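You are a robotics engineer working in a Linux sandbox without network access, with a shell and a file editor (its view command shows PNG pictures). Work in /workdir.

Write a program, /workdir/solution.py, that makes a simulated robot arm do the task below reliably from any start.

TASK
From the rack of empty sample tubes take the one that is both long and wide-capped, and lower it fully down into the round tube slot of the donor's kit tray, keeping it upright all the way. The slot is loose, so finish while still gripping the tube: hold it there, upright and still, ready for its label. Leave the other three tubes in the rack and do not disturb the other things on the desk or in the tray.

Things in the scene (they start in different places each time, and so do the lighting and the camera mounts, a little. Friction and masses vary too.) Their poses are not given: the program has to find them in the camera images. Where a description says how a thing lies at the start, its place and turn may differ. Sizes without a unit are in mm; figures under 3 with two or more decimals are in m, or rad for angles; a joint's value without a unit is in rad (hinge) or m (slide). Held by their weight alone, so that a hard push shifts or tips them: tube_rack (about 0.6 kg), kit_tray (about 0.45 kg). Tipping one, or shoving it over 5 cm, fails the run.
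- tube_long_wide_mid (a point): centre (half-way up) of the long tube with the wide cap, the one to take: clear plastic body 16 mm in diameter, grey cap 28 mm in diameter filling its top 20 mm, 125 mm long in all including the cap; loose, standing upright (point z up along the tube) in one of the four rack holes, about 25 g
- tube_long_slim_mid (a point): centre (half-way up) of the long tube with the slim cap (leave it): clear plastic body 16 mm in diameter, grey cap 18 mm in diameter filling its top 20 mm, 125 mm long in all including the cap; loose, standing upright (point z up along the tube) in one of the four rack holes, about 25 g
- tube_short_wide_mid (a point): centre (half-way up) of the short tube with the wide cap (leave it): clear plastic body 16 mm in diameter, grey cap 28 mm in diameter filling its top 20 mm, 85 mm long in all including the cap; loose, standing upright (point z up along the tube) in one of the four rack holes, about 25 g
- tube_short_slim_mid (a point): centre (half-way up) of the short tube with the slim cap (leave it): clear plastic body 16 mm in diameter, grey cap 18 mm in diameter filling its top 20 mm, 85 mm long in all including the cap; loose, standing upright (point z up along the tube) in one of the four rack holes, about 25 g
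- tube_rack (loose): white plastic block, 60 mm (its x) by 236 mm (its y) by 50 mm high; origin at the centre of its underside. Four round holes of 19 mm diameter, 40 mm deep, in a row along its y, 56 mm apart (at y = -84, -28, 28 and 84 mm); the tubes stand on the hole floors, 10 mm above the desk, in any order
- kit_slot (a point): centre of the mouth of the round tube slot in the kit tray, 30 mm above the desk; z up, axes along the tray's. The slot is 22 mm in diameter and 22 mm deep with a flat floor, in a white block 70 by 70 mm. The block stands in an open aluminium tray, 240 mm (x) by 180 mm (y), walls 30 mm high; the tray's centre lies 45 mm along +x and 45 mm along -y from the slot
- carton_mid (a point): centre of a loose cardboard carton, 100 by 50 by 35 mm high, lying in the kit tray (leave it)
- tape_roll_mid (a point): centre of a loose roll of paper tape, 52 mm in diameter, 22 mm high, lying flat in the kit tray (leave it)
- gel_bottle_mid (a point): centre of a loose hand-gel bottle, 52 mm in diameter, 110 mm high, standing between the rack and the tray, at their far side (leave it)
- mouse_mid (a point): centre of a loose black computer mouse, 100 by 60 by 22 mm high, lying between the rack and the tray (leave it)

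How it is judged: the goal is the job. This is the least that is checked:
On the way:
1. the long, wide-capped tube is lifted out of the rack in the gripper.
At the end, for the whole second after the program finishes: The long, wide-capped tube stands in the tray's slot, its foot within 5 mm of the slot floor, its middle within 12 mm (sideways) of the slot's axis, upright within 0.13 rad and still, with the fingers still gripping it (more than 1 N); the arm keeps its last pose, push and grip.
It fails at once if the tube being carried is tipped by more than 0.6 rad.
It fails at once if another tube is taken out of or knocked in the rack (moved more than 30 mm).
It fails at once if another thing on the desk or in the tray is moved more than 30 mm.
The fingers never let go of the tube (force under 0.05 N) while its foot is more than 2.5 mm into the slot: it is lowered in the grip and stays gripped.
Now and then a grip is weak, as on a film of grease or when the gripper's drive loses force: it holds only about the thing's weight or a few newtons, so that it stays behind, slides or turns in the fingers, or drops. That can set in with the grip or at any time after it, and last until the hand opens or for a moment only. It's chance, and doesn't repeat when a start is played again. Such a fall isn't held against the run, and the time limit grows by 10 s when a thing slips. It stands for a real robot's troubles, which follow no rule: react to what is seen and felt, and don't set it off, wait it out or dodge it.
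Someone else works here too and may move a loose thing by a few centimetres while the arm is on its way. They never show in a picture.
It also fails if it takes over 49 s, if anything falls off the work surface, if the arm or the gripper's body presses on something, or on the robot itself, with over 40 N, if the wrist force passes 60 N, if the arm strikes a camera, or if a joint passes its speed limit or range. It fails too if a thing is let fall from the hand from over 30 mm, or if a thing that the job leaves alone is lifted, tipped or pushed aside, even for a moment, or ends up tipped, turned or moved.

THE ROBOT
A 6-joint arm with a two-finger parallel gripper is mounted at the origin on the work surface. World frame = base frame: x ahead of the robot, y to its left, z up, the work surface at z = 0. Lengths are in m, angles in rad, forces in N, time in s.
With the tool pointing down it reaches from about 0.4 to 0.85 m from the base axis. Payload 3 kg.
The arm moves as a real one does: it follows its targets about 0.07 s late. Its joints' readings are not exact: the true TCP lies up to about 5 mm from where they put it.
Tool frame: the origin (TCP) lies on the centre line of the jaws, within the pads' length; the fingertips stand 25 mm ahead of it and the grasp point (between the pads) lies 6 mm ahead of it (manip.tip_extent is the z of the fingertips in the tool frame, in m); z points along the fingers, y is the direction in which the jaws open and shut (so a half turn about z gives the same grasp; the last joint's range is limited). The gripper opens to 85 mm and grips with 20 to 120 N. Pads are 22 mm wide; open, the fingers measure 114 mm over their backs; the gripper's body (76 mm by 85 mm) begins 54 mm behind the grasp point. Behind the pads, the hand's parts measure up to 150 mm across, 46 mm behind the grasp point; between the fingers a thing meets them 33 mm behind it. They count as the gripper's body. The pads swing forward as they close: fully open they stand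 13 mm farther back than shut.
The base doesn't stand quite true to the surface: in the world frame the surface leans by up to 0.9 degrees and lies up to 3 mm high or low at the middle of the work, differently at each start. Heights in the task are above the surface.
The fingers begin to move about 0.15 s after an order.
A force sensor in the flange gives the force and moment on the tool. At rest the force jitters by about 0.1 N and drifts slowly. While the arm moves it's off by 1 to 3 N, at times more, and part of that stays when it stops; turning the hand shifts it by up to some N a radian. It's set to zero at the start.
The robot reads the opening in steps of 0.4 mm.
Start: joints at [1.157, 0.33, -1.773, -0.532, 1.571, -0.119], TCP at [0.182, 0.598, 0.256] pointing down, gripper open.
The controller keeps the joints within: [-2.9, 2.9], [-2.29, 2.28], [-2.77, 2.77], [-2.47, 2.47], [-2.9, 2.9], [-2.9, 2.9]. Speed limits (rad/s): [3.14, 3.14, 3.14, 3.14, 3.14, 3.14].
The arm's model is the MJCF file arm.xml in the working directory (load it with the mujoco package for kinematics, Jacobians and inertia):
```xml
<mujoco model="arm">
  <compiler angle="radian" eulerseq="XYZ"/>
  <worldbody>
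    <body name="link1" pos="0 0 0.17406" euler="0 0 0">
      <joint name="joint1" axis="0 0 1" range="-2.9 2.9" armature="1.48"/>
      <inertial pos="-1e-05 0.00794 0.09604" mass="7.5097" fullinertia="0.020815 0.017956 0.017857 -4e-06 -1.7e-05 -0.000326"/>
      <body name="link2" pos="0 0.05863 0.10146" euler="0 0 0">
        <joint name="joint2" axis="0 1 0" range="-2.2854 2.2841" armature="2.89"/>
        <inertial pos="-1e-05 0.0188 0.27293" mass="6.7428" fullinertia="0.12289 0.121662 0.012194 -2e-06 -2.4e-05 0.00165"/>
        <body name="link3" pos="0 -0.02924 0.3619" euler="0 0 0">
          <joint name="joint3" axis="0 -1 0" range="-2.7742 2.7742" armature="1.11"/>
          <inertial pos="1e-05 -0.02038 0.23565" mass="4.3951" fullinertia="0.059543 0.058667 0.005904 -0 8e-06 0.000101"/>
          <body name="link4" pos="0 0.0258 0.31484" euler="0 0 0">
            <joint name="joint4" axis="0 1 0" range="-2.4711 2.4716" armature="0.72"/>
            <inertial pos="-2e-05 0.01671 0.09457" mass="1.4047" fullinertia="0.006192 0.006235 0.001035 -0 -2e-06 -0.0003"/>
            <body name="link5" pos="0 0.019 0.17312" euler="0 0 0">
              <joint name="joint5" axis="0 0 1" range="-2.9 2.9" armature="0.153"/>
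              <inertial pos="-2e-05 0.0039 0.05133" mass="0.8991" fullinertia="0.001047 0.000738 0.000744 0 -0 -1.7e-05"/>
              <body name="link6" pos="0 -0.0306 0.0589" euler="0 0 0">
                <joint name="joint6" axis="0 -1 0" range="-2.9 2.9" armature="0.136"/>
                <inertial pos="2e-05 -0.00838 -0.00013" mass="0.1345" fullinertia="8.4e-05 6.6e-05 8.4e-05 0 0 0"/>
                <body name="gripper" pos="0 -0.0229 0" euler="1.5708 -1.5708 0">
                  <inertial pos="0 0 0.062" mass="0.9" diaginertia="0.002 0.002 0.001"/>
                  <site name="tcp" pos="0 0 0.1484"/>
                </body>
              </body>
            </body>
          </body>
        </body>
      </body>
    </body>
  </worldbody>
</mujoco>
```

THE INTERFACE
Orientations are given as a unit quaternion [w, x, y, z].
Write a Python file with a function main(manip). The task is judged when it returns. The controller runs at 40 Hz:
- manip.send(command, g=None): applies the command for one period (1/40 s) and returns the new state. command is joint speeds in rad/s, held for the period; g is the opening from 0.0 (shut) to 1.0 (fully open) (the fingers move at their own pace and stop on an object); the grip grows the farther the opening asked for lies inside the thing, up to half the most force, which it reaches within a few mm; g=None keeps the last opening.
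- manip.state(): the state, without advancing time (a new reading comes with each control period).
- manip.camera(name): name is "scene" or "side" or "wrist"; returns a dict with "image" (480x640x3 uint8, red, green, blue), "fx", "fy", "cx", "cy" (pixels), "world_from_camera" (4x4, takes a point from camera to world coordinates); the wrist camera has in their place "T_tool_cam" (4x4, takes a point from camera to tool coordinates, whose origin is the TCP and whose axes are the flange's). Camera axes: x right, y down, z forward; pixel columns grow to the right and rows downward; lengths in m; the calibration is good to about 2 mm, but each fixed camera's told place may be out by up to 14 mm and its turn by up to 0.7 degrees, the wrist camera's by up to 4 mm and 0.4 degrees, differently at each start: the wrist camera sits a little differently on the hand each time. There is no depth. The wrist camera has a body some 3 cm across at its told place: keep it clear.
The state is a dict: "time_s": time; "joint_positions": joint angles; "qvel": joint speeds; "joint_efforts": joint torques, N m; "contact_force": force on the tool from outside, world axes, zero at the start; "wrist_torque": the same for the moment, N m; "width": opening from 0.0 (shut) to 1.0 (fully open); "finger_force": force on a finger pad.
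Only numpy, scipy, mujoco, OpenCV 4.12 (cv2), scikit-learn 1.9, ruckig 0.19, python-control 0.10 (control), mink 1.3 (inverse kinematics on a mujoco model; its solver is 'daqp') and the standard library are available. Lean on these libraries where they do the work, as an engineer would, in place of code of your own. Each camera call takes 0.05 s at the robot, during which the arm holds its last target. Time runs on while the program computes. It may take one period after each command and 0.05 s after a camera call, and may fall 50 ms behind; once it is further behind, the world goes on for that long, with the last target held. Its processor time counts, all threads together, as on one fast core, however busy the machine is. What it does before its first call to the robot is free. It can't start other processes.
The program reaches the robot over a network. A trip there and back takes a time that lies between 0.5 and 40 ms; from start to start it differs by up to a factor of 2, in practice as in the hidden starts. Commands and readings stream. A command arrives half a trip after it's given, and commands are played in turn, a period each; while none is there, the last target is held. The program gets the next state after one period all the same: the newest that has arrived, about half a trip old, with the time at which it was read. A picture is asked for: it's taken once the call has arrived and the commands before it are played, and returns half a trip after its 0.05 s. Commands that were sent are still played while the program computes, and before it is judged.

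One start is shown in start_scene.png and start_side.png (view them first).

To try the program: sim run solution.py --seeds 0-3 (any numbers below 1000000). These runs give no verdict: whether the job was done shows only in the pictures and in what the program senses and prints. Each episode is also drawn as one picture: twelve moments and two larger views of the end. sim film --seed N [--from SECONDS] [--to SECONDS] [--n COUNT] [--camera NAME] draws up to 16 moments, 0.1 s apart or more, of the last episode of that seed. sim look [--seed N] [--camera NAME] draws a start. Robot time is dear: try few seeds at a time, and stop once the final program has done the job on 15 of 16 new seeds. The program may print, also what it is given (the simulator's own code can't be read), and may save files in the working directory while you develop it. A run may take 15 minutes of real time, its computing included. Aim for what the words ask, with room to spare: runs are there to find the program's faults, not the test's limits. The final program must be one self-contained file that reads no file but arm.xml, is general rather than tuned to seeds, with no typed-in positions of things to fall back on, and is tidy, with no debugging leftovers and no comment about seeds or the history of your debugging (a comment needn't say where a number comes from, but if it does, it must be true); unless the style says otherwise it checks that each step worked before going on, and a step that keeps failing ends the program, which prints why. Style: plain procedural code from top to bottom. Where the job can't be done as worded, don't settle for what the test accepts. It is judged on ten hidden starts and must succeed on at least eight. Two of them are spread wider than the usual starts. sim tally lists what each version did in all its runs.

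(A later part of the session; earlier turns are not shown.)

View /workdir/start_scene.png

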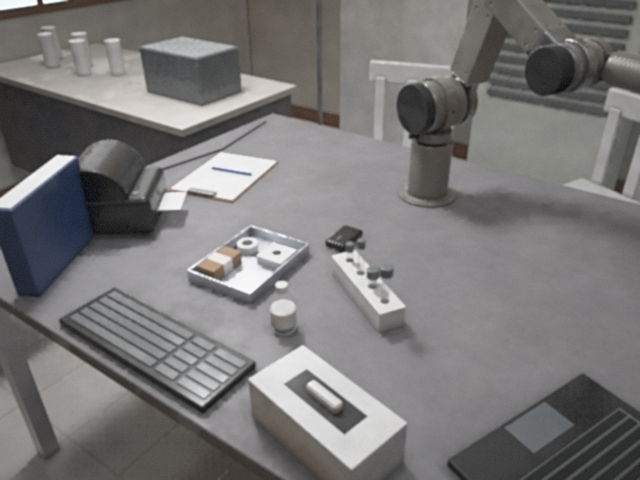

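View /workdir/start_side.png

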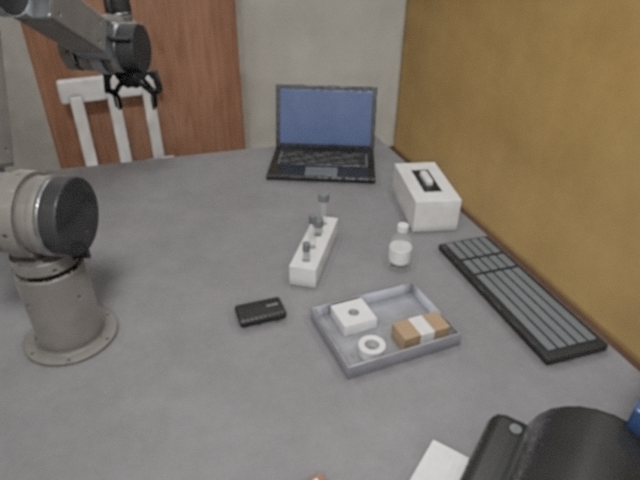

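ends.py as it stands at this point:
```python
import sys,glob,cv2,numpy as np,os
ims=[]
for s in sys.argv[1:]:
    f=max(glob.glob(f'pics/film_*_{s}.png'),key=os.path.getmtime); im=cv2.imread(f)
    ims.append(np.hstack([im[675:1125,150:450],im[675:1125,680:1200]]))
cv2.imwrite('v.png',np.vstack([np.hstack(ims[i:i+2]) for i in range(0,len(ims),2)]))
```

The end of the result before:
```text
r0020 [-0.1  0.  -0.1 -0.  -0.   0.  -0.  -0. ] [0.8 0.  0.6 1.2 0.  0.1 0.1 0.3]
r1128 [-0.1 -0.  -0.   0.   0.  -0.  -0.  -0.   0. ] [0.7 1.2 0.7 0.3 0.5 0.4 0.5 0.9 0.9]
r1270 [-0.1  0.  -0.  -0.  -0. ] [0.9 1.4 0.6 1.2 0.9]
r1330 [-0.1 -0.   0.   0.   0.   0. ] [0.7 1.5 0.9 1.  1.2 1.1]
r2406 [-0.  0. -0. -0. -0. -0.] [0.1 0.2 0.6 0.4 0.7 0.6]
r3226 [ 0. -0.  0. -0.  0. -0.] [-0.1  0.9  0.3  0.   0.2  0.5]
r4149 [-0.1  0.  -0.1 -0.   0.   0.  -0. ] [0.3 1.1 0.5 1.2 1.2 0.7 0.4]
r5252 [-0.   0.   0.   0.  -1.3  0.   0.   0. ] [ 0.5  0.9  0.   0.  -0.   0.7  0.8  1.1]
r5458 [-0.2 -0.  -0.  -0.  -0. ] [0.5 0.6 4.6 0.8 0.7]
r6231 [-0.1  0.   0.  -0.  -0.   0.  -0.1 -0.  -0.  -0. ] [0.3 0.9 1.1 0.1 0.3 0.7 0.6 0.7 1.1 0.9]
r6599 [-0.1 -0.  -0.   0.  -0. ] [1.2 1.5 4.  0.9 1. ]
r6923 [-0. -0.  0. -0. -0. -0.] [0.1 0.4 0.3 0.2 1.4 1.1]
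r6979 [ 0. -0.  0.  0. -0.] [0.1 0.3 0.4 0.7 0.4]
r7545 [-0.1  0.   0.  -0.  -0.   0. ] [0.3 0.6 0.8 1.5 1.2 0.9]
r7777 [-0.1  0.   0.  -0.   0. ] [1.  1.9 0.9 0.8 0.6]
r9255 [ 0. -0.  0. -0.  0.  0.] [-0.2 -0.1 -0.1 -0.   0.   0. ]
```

```bash
cd /workdir; sim run solution.py --seeds 3000-3005 | grep -v drawn; python ends.py 3000 3001 3002 3003 3004 3005
```

View /workdir/v.png

```text
seed 3000: ran (20.17 s, 0.27 s of it while the program computed)
  peaks (forces smoothed over 0.04 s; joint_speed as a share of its limit): {'wrist_N': 9.56, 'joint_speed': 0.82}
  printed:
     11.6 s  lifting the tube from hole 3
     18.9 s  foot 23.6 mm down the slot, on its floor, grip 59.7 N
     18.9 s  done: holding the tube upright in the slot
seed 3001: ran (22.33 s, 0.47 s of it while the program computed)
  peaks (forces smoothed over 0.04 s; joint_speed as a share of its limit): {'wrist_N': 7.07, 'joint_speed': 0.63}
  printed:
     13.6 s  lifting the tube from hole 4
     21.0 s  foot 20.8 mm down the slot, on its floor, grip 59.5 N
     21.0 s  done: holding the tube upright in the slot
seed 3002: ran (20.8 s, 0.33 s of it while the program computed)
  peaks (forces smoothed over 0.04 s; joint_speed as a share of its limit): {'wrist_N': 7.95, 'joint_speed': 0.63}
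  printed:
     12.2 s  lifting the tube from hole 4
     19.5 s  foot 20.8 mm down the slot, on its floor, grip 59.6 N
     19.5 s  done: holding the tube upright in the slot
seed 3003: ran (20.42 s, 0.37 s of it while the program computed)
  peaks (forces smoothed over 0.04 s; joint_speed as a share of its limit): {'wrist_N': 7.45, 'joint_speed': 0.63}
  printed:
     11.8 s  lifting the tube from hole 4
     19.1 s  foot 23.4 mm down the slot, on its floor, grip 59.5 N
     19.1 s  done: holding the tube upright in the slot
seed 3004: ran (19.96 s, 0.38 s of it while the program computed)
  peaks (forces smoothed over 0.04 s; joint_speed as a share of its limit): {'wrist_N': 11.77, 'joint_speed': 0.63}
  printed:
     11.8 s  lifting the tube from hole 1
     18.6 s  foot 19.8 mm down the slot, on its floor, grip 60.0 N
     18.6 s  done: holding the tube upright in the slot
seed 3005: ran (20.54 s, 0.37 s of it while the program computed)
  peaks (forces smoothed over 0.04 s; joint_speed as a share of its limit): {'wrist_N': 7.28, 'joint_speed': 0.63}
  printed:
     12.0 s  lifting the tube from hole 2
     19.2 s  foot 21.1 mm down the slot, on its floor, grip 59.5 N
     19.2 s  done: holding the tube upright in the slot
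6 run
```

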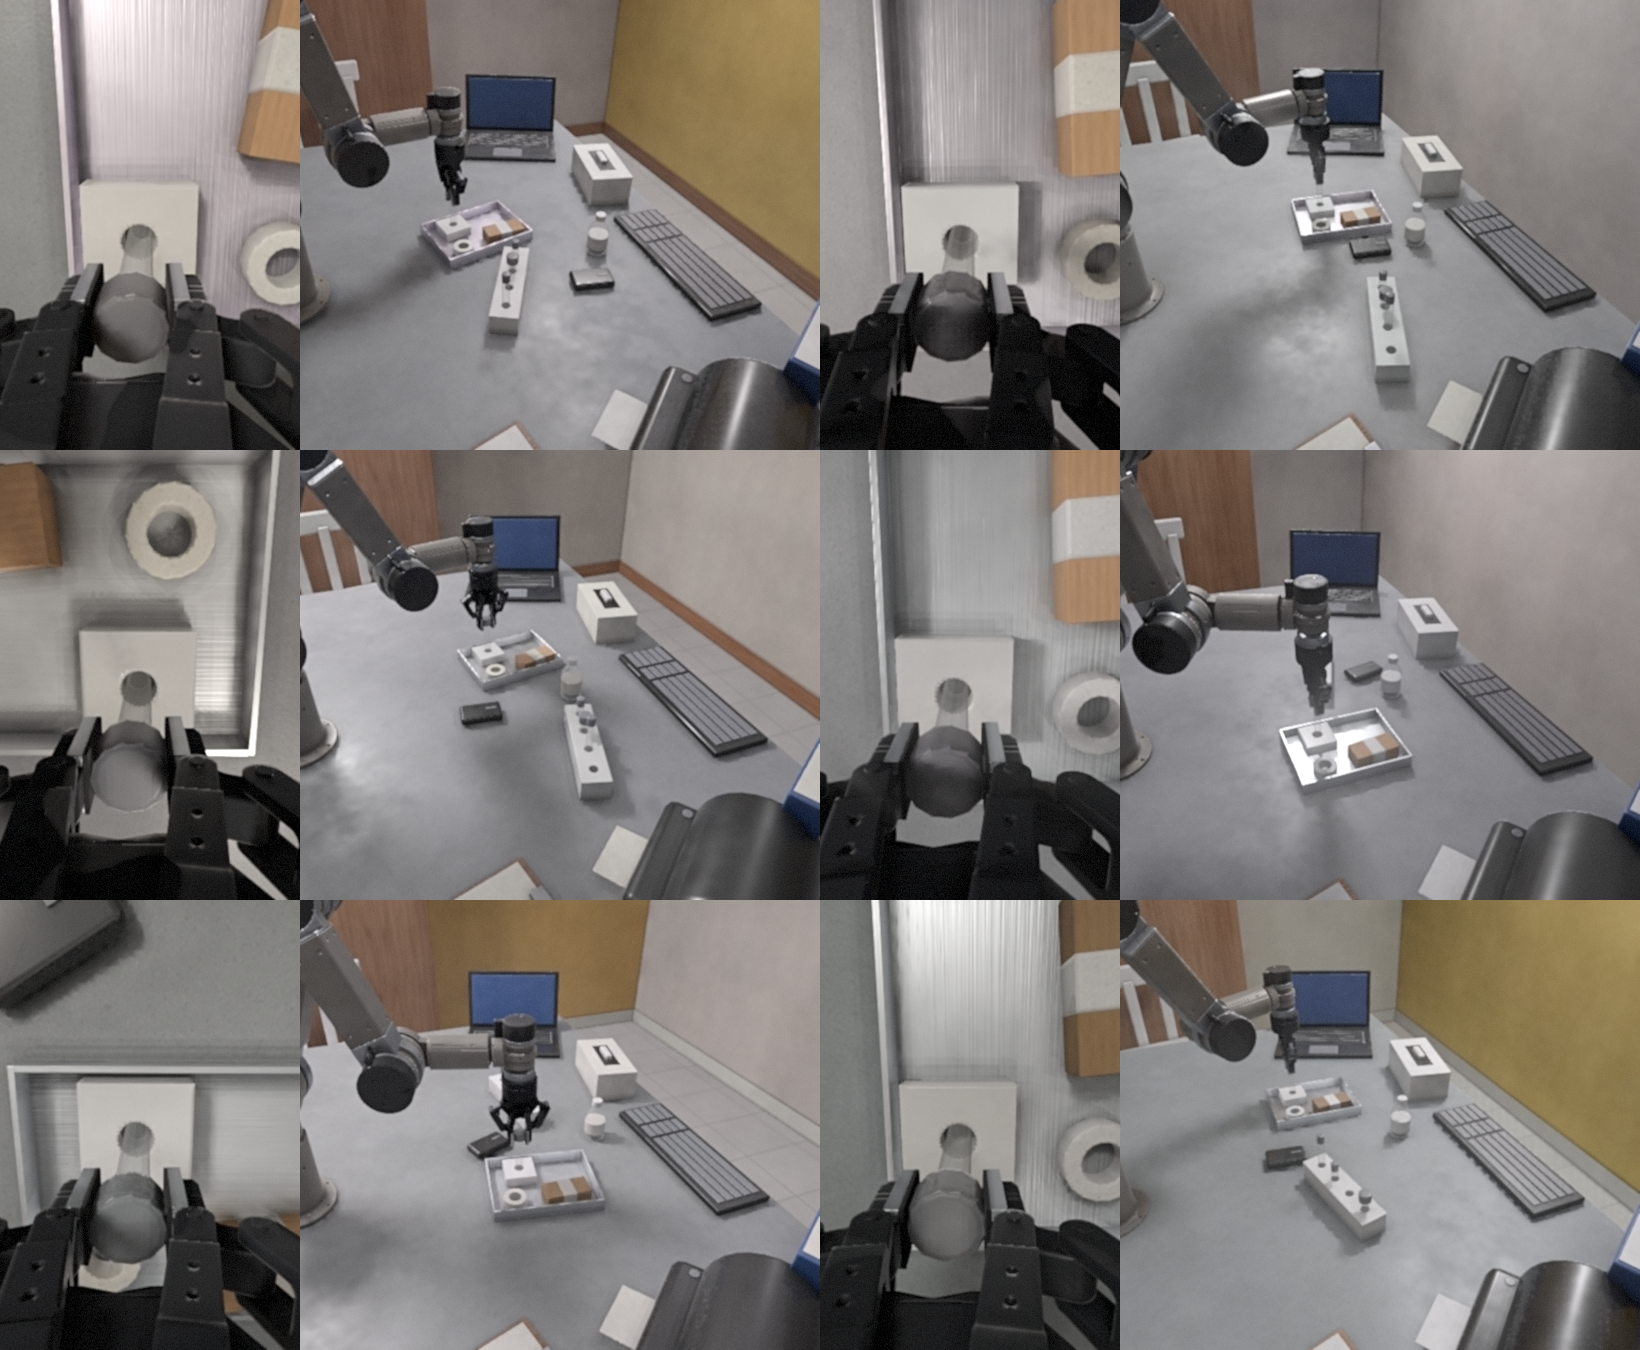

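```bash
cd /workdir; sim run solution.py --seeds 3006-3011 | grep -v drawn; python ends.py 3006 3007 3008 3009 3010 3011
```

View /workdir/v.png

```text
seed 3006: ran (20.47 s, 0.33 s of it while the program computed)
  peaks (forces smoothed over 0.04 s; joint_speed as a share of its limit): {'wrist_N': 6.02, 'joint_speed': 0.63}
  printed:
     11.8 s  lifting the tube from hole 3
     19.2 s  foot 21.0 mm down the slot, on its floor, grip 59.4 N
     19.2 s  done: holding the tube upright in the slot
seed 3007: ran (20.57 s, 0.36 s of it while the program computed)
  peaks (forces smoothed over 0.04 s; joint_speed as a share of its limit): {'wrist_N': 7.54, 'joint_speed': 0.63}
  printed:
     11.8 s  lifting the tube from hole 3
     19.3 s  foot 20.6 mm down the slot, on its floor, grip 59.6 N
     19.3 s  done: holding the tube upright in the slot
seed 3008: ran (22.02 s, 0.49 s of it while the program computed)
  peaks (forces smoothed over 0.04 s; joint_speed as a share of its limit): {'wrist_N': 7.73, 'joint_speed': 0.82}
  printed:
     13.5 s  lifting the tube from hole 2
     20.7 s  foot 22.0 mm down the slot, on its floor, grip 59.6 N
     20.7 s  done: holding the tube upright in the slot
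seed 3009: ran (20.31 s, 0.33 s of it while the program computed)
  peaks (forces smoothed over 0.04 s; joint_speed as a share of its limit): {'wrist_N': 9.77, 'joint_speed': 0.63}
  printed:
     11.9 s  lifting the tube from hole 4
     19.0 s  foot 20.0 mm down the slot, on its floor, grip 59.8 N
     19.0 s  done: holding the tube upright in the slot
seed 3010: ran (20.56 s, 0.33 s of it while the program computed)
  peaks (forces smoothed over 0.04 s; joint_speed as a share of its limit): {'wrist_N': 6.9, 'joint_speed': 0.63}
  printed:
     11.9 s  lifting the tube from hole 4
     19.2 s  foot 21.7 mm down the slot, on its floor, grip 59.5 N
     19.2 s  done: holding the tube upright in the slot
seed 3011: ran (22.21 s, 0.44 s of it while the program computed)
  peaks (forces smoothed over 0.04 s; joint_speed as a share of its limit): {'wrist_N': 6.46, 'joint_speed': 0.63}
  printed:
     13.9 s  lifting the tube from hole 4
     20.9 s  foot 19.5 mm down the slot, on its floor, grip 59.4 N
     20.9 s  done: holding the tube upright in the slot
6 run
```

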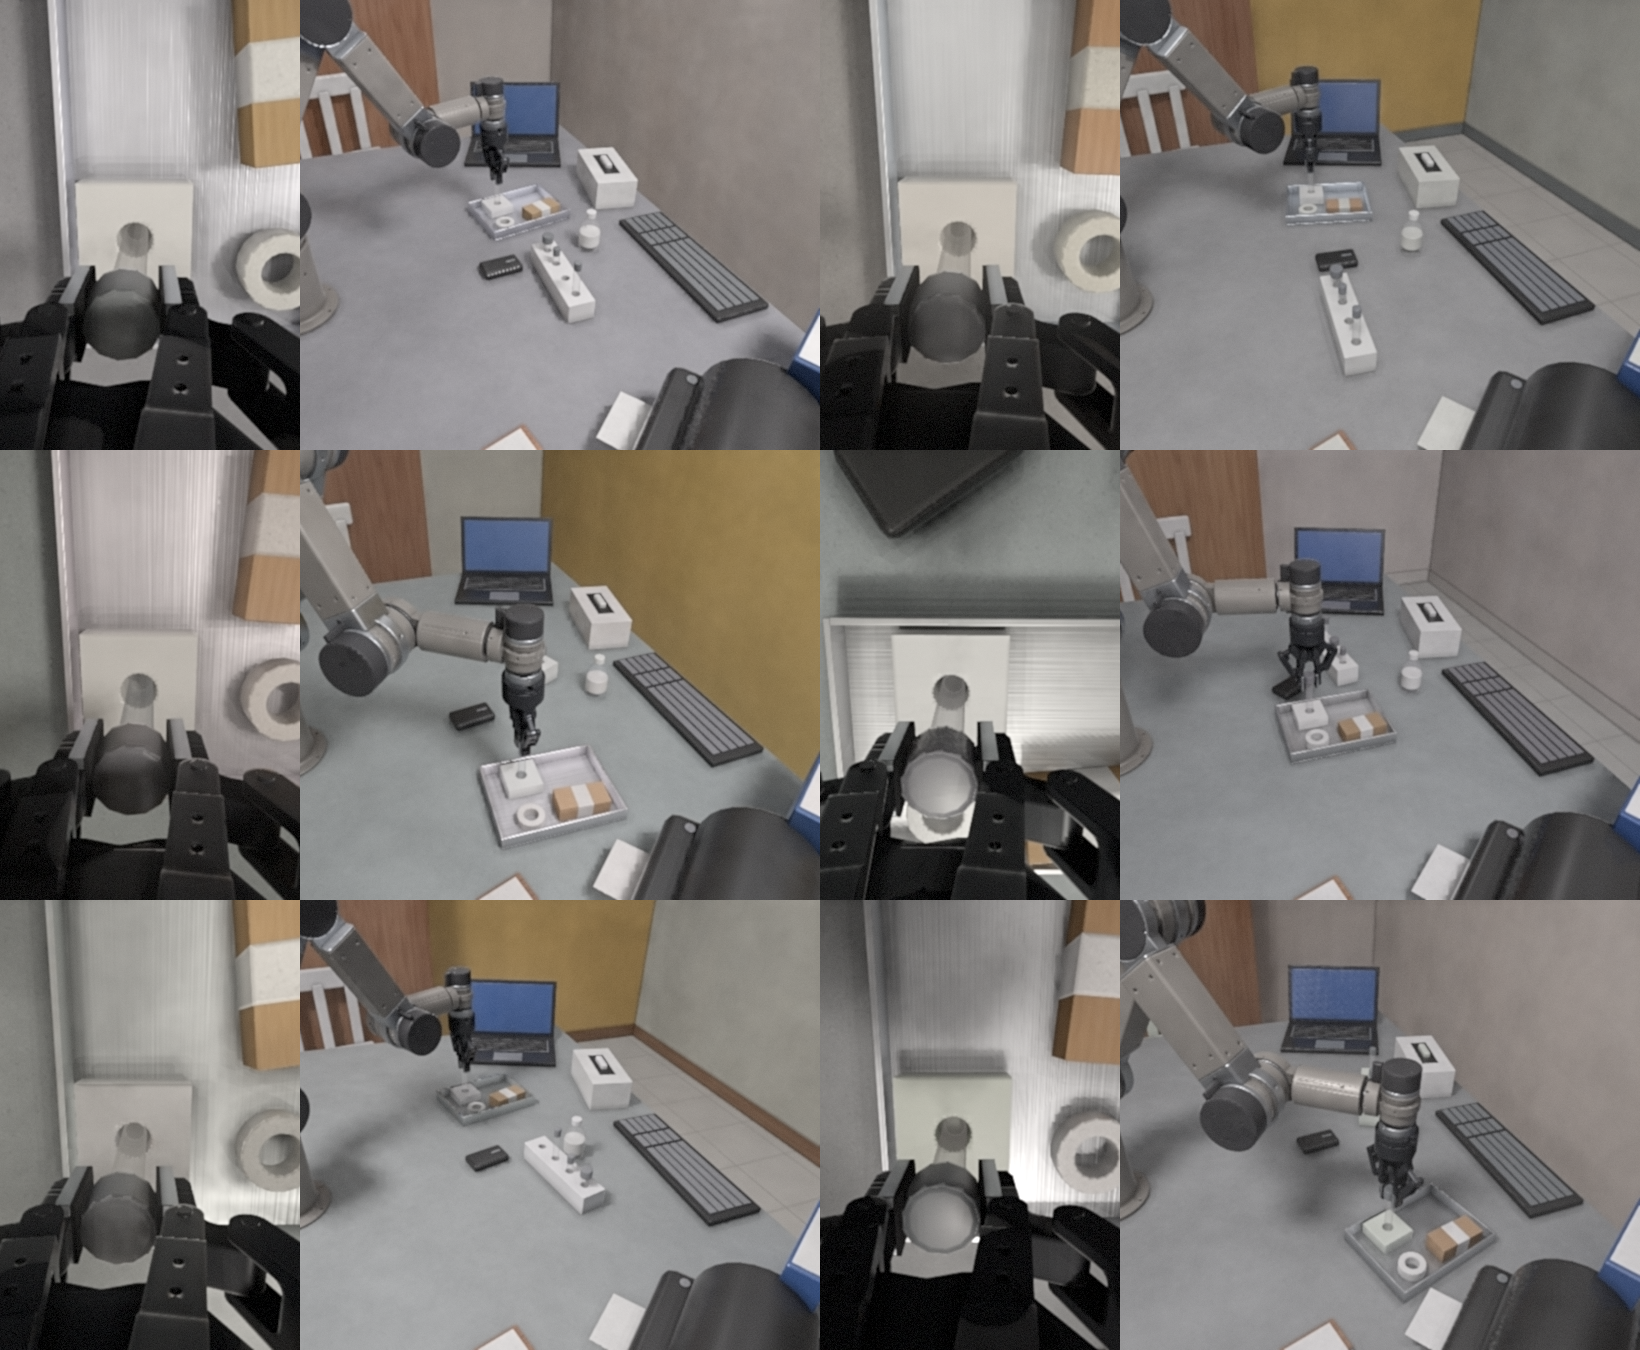

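```bash
cd /workdir; sim run solution.py --seeds 3012-3015 | grep -v drawn; python ends.py 3012 3013 3014 3015; sim tally; sed -n 1,50p solution.py
```

View /workdir/v.png

```text
seed 3012: ran (20.72 s, 0.25 s of it while the program computed)
  peaks (forces smoothed over 0.04 s; joint_speed as a share of its limit): {'wrist_N': 8.8, 'joint_speed': 0.63}
  printed:
     12.2 s  lifting the tube from hole 4
     19.4 s  foot 21.6 mm down the slot, on its floor, grip 59.7 N
     19.4 s  done: holding the tube upright in the slot
seed 3013: ran (20.62 s, 0.31 s of it while the program computed)
  peaks (forces smoothed over 0.04 s; joint_speed as a share of its limit): {'wrist_N': 6.9, 'joint_speed': 0.63}
  printed:
     11.9 s  lifting the tube from hole 1
     19.3 s  foot 20.6 mm down the slot, on its floor, grip 59.5 N
     19.3 s  done: holding the tube upright in the slot
seed 3014: ran (20.63 s, 0.32 s of it while the program computed)
  peaks (forces smoothed over 0.04 s; joint_speed as a share of its limit): {'wrist_N': 6.78, 'joint_speed': 0.7}
  printed:
     12.1 s  lifting the tube from hole 2
     19.3 s  foot 20.7 mm down the slot, on its floor, grip 59.5 N
     19.3 s  done: holding the tube upright in the slot
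seed 3015: ran (22.07 s, 0.45 s of it while the program computed)
  peaks (forces smoothed over 0.04 s; joint_speed as a share of its limit): {'wrist_N': 8.54, 'joint_speed': 0.63}
  printed:
     13.2 s  lifting the tube from hole 3
     20.8 s  foot 21.3 mm down the slot, on its floor, grip 59.7 N
     20.8 s  done: holding the tube upright in the slot
4 run
versions 1-2: 3 runs
version 3, e2.py: 2 runs, on seeds 4-5; peak wrist force 20 N, highest fall 0 mm, largest shift of a thing to be left alone 3 mm
version 4, dev.py: 2 runs, on seeds 6-7; peak wrist force 29 N, highest fall 0 mm, largest shift of a thing to be left alone 0 mm
version 5, dev.py: 4 runs, on seeds 8-11; peak wrist force 8 N, highest fall 0 mm, largest shift of a thing to be left alone 0 mm
version 6, dev.py: 4 runs, on seeds 12-15; peak wrist force 10 N, highest fall 0 mm, largest shift of a thing to be left alone 0 mm
version 7, dev.py: 1 runs, on seeds 16; peak wrist force 8 N, highest fall 0 mm, largest shift of a thing to be left alone 0 mm
version 8, dev.py: 1 runs, on seeds 17; peak wrist force 13 N, highest fall 9 mm, largest shift of a thing to be left alone 0 mm
version 9, dev.py: 1 runs, on seeds 18; peak wrist force 8 N, highest fall 0 mm, largest shift of a thing to be left alone 0 mm
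version 10, solution.py: 10 runs, on seeds 1000-1009; peak wrist force 9 N, highest fall 0 mm, largest shift of a thing to be left alone 0 mm
version 11, dev.py: 2 runs, on seeds 1005,1008; peak wrist force 10 N, highest fall 0 mm, largest shift of a thing to be left alone 0 mm
version 12, solution.py: 6 runs, on seeds 2000-2005; peak wrist force 8 N, highest fall 0 mm, largest shift of a thing to be left alone 0 mm
version 13, dev.py: 1 runs, on seeds 2005; peak wrist force 7 N, highest fall 0 mm, largest shift of a thing to be left alone 0 mm
version 14, solution.py as it stands: 16 runs, on seeds 3000-3015; peak wrist force 12 N, highest fall 0 mm, largest shift of a thing to be left alone 0 mm
"""Take the long, wide-capped tube from the rack and hold it down in the kit tray's slot.

Everything is located with the wrist camera, by fitting the known shapes to edges in the picture.
A "place" is [x, y, z, yaw, lean about x, lean about y, hole oversize] of a block's top face.
A "hold" is [cap centre x, y, z, foot x, y] of the gripped tube, in the tool frame.
"""
import cv2
import mink
import mujoco
import numpy as np
import ruckig
from scipy.optimize import least_squares, linear_sum_assignment
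from scipy.spatial.transform import Rotation

DT = 1 / 40
UP = np.array([0.0, 0.0, 1.0])

# The things, in m.
RACK_TOP, RACK_DEPTH, RACK_HOLES = 0.050, 0.040, np.array([-0.084, -0.028, 0.028, 0.084])
SLOT_TOP, SLOT_DEPTH = 0.030, 0.022
TUBE_KINDS = [(0.125, 0.014), (0.125, 0.009), (0.085, 0.014), (0.085, 0.009)]  # length, cap radius
TUBE_LENGTH, CAP_RADIUS = TUBE_KINDS[0]
BODY_RADIUS, CAP_HEIGHT, CAP_BEVEL = 0.008, 0.020, 0.0015
CAP_TO_FOOT = TUBE_LENGTH - CAP_HEIGHT / 2
CAP_OUTLINE_RADIUS = 0.0127  # seen at a slant, the cap's bevelled edges make it look smaller

# The hand.
FULL_OPENING = 0.085
APPROACH_OPENING = 0.65  # share of the full opening
FIRM_GRIP, WEAK_GRIP, LEAST_GRIP = 45.0, 5.0, 1.0  # N on a pad; a sound grip gives about 60
TOUCH_FORCE = 3.0
MOST_SLIDE = 0.018  # a cap that has slid farther is near the fingertips

# The way.
SURVEY_POINTS = [(0.53, 0.2, 0.46), (0.53, -0.2, 0.46), (0.66, 0.0, 0.5), (0.48, -0.36, 0.42),
                 (0.48, 0.36, 0.42), (0.44, 0.0, 0.44)]  # viewpoints that cover the arm's reach ahead
CARRY_HEIGHT = 0.16  # of the tube's foot: clears the other tubes and the bottle
HOVER = 0.024  # of the tube's foot over the slot's block
BESIDE_SLOT = 0.023  # middle of the plain white band between the slot and its block's edge
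FREE, NEAR, LIFT = (0.6, 1.5), (0.15, 0.6), (0.05, 0.3)  # paces: m/s, m/s2
SET_DOWN, CREEP = (0.025, 0.3), (0.014, 0.2)
TRIES = 4

MODEL = mujoco.MjModel.from_xml_path("arm.xml")
READING, TARGET = mink.Configuration(MODEL), mink.Configuration(MODEL)
TCP_TASK = mink.FrameTask("tcp", "site", position_cost=1.0, orientation_cost=1.0)
JOINT_LIMITS = [mink.ConfigurationLimit(MODEL)]


# ---------------------------------------------------------------- geometry
```

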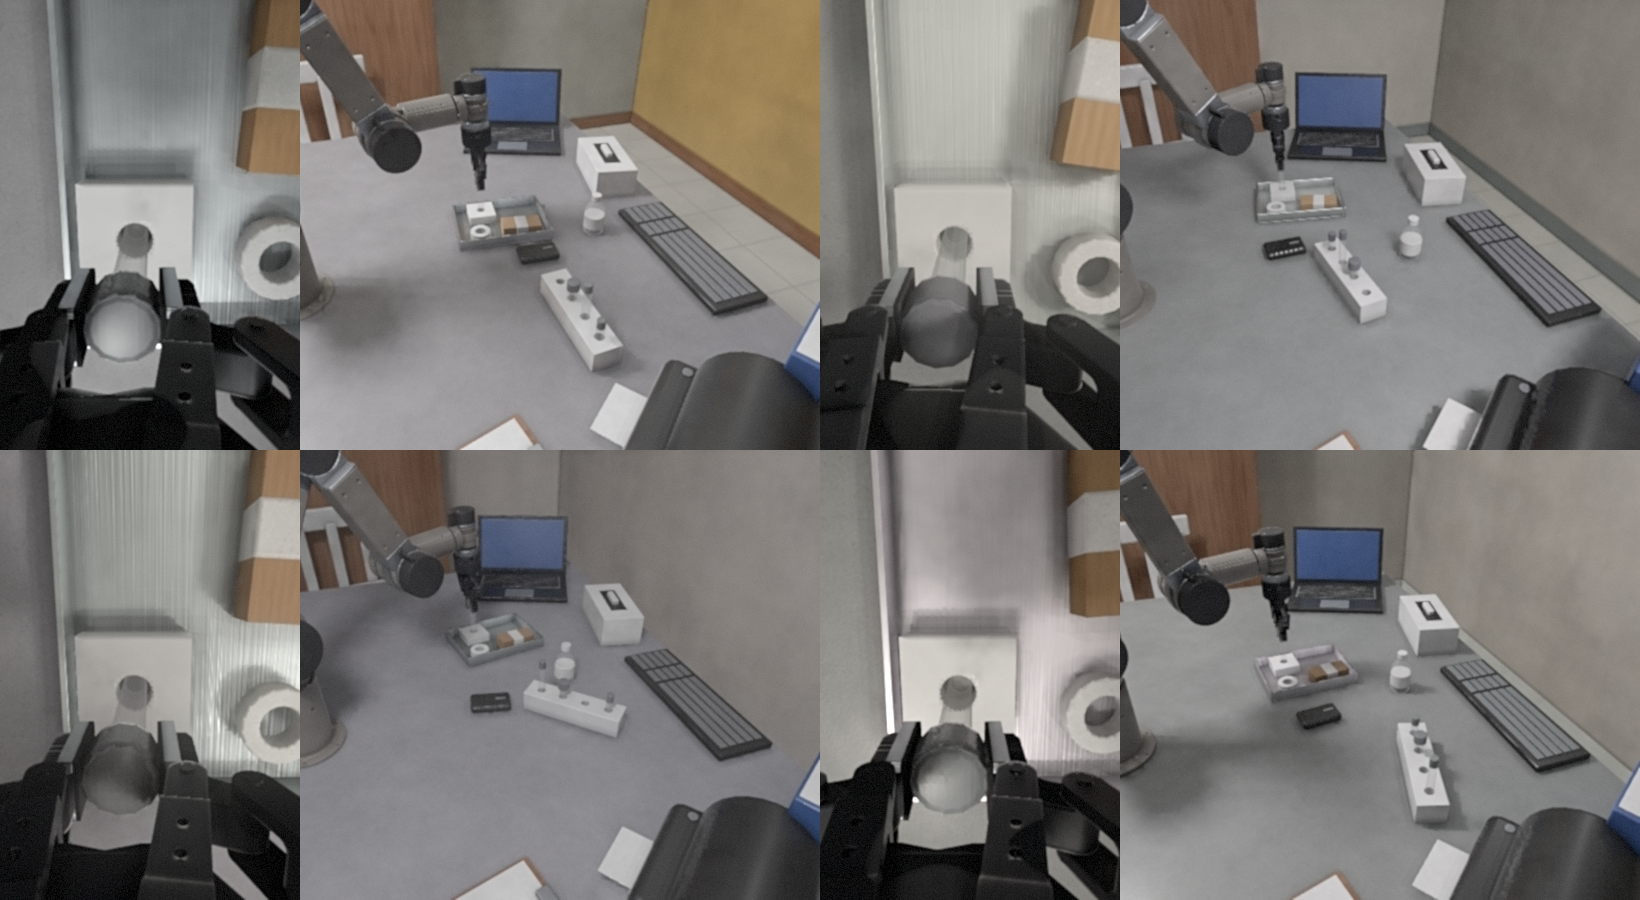

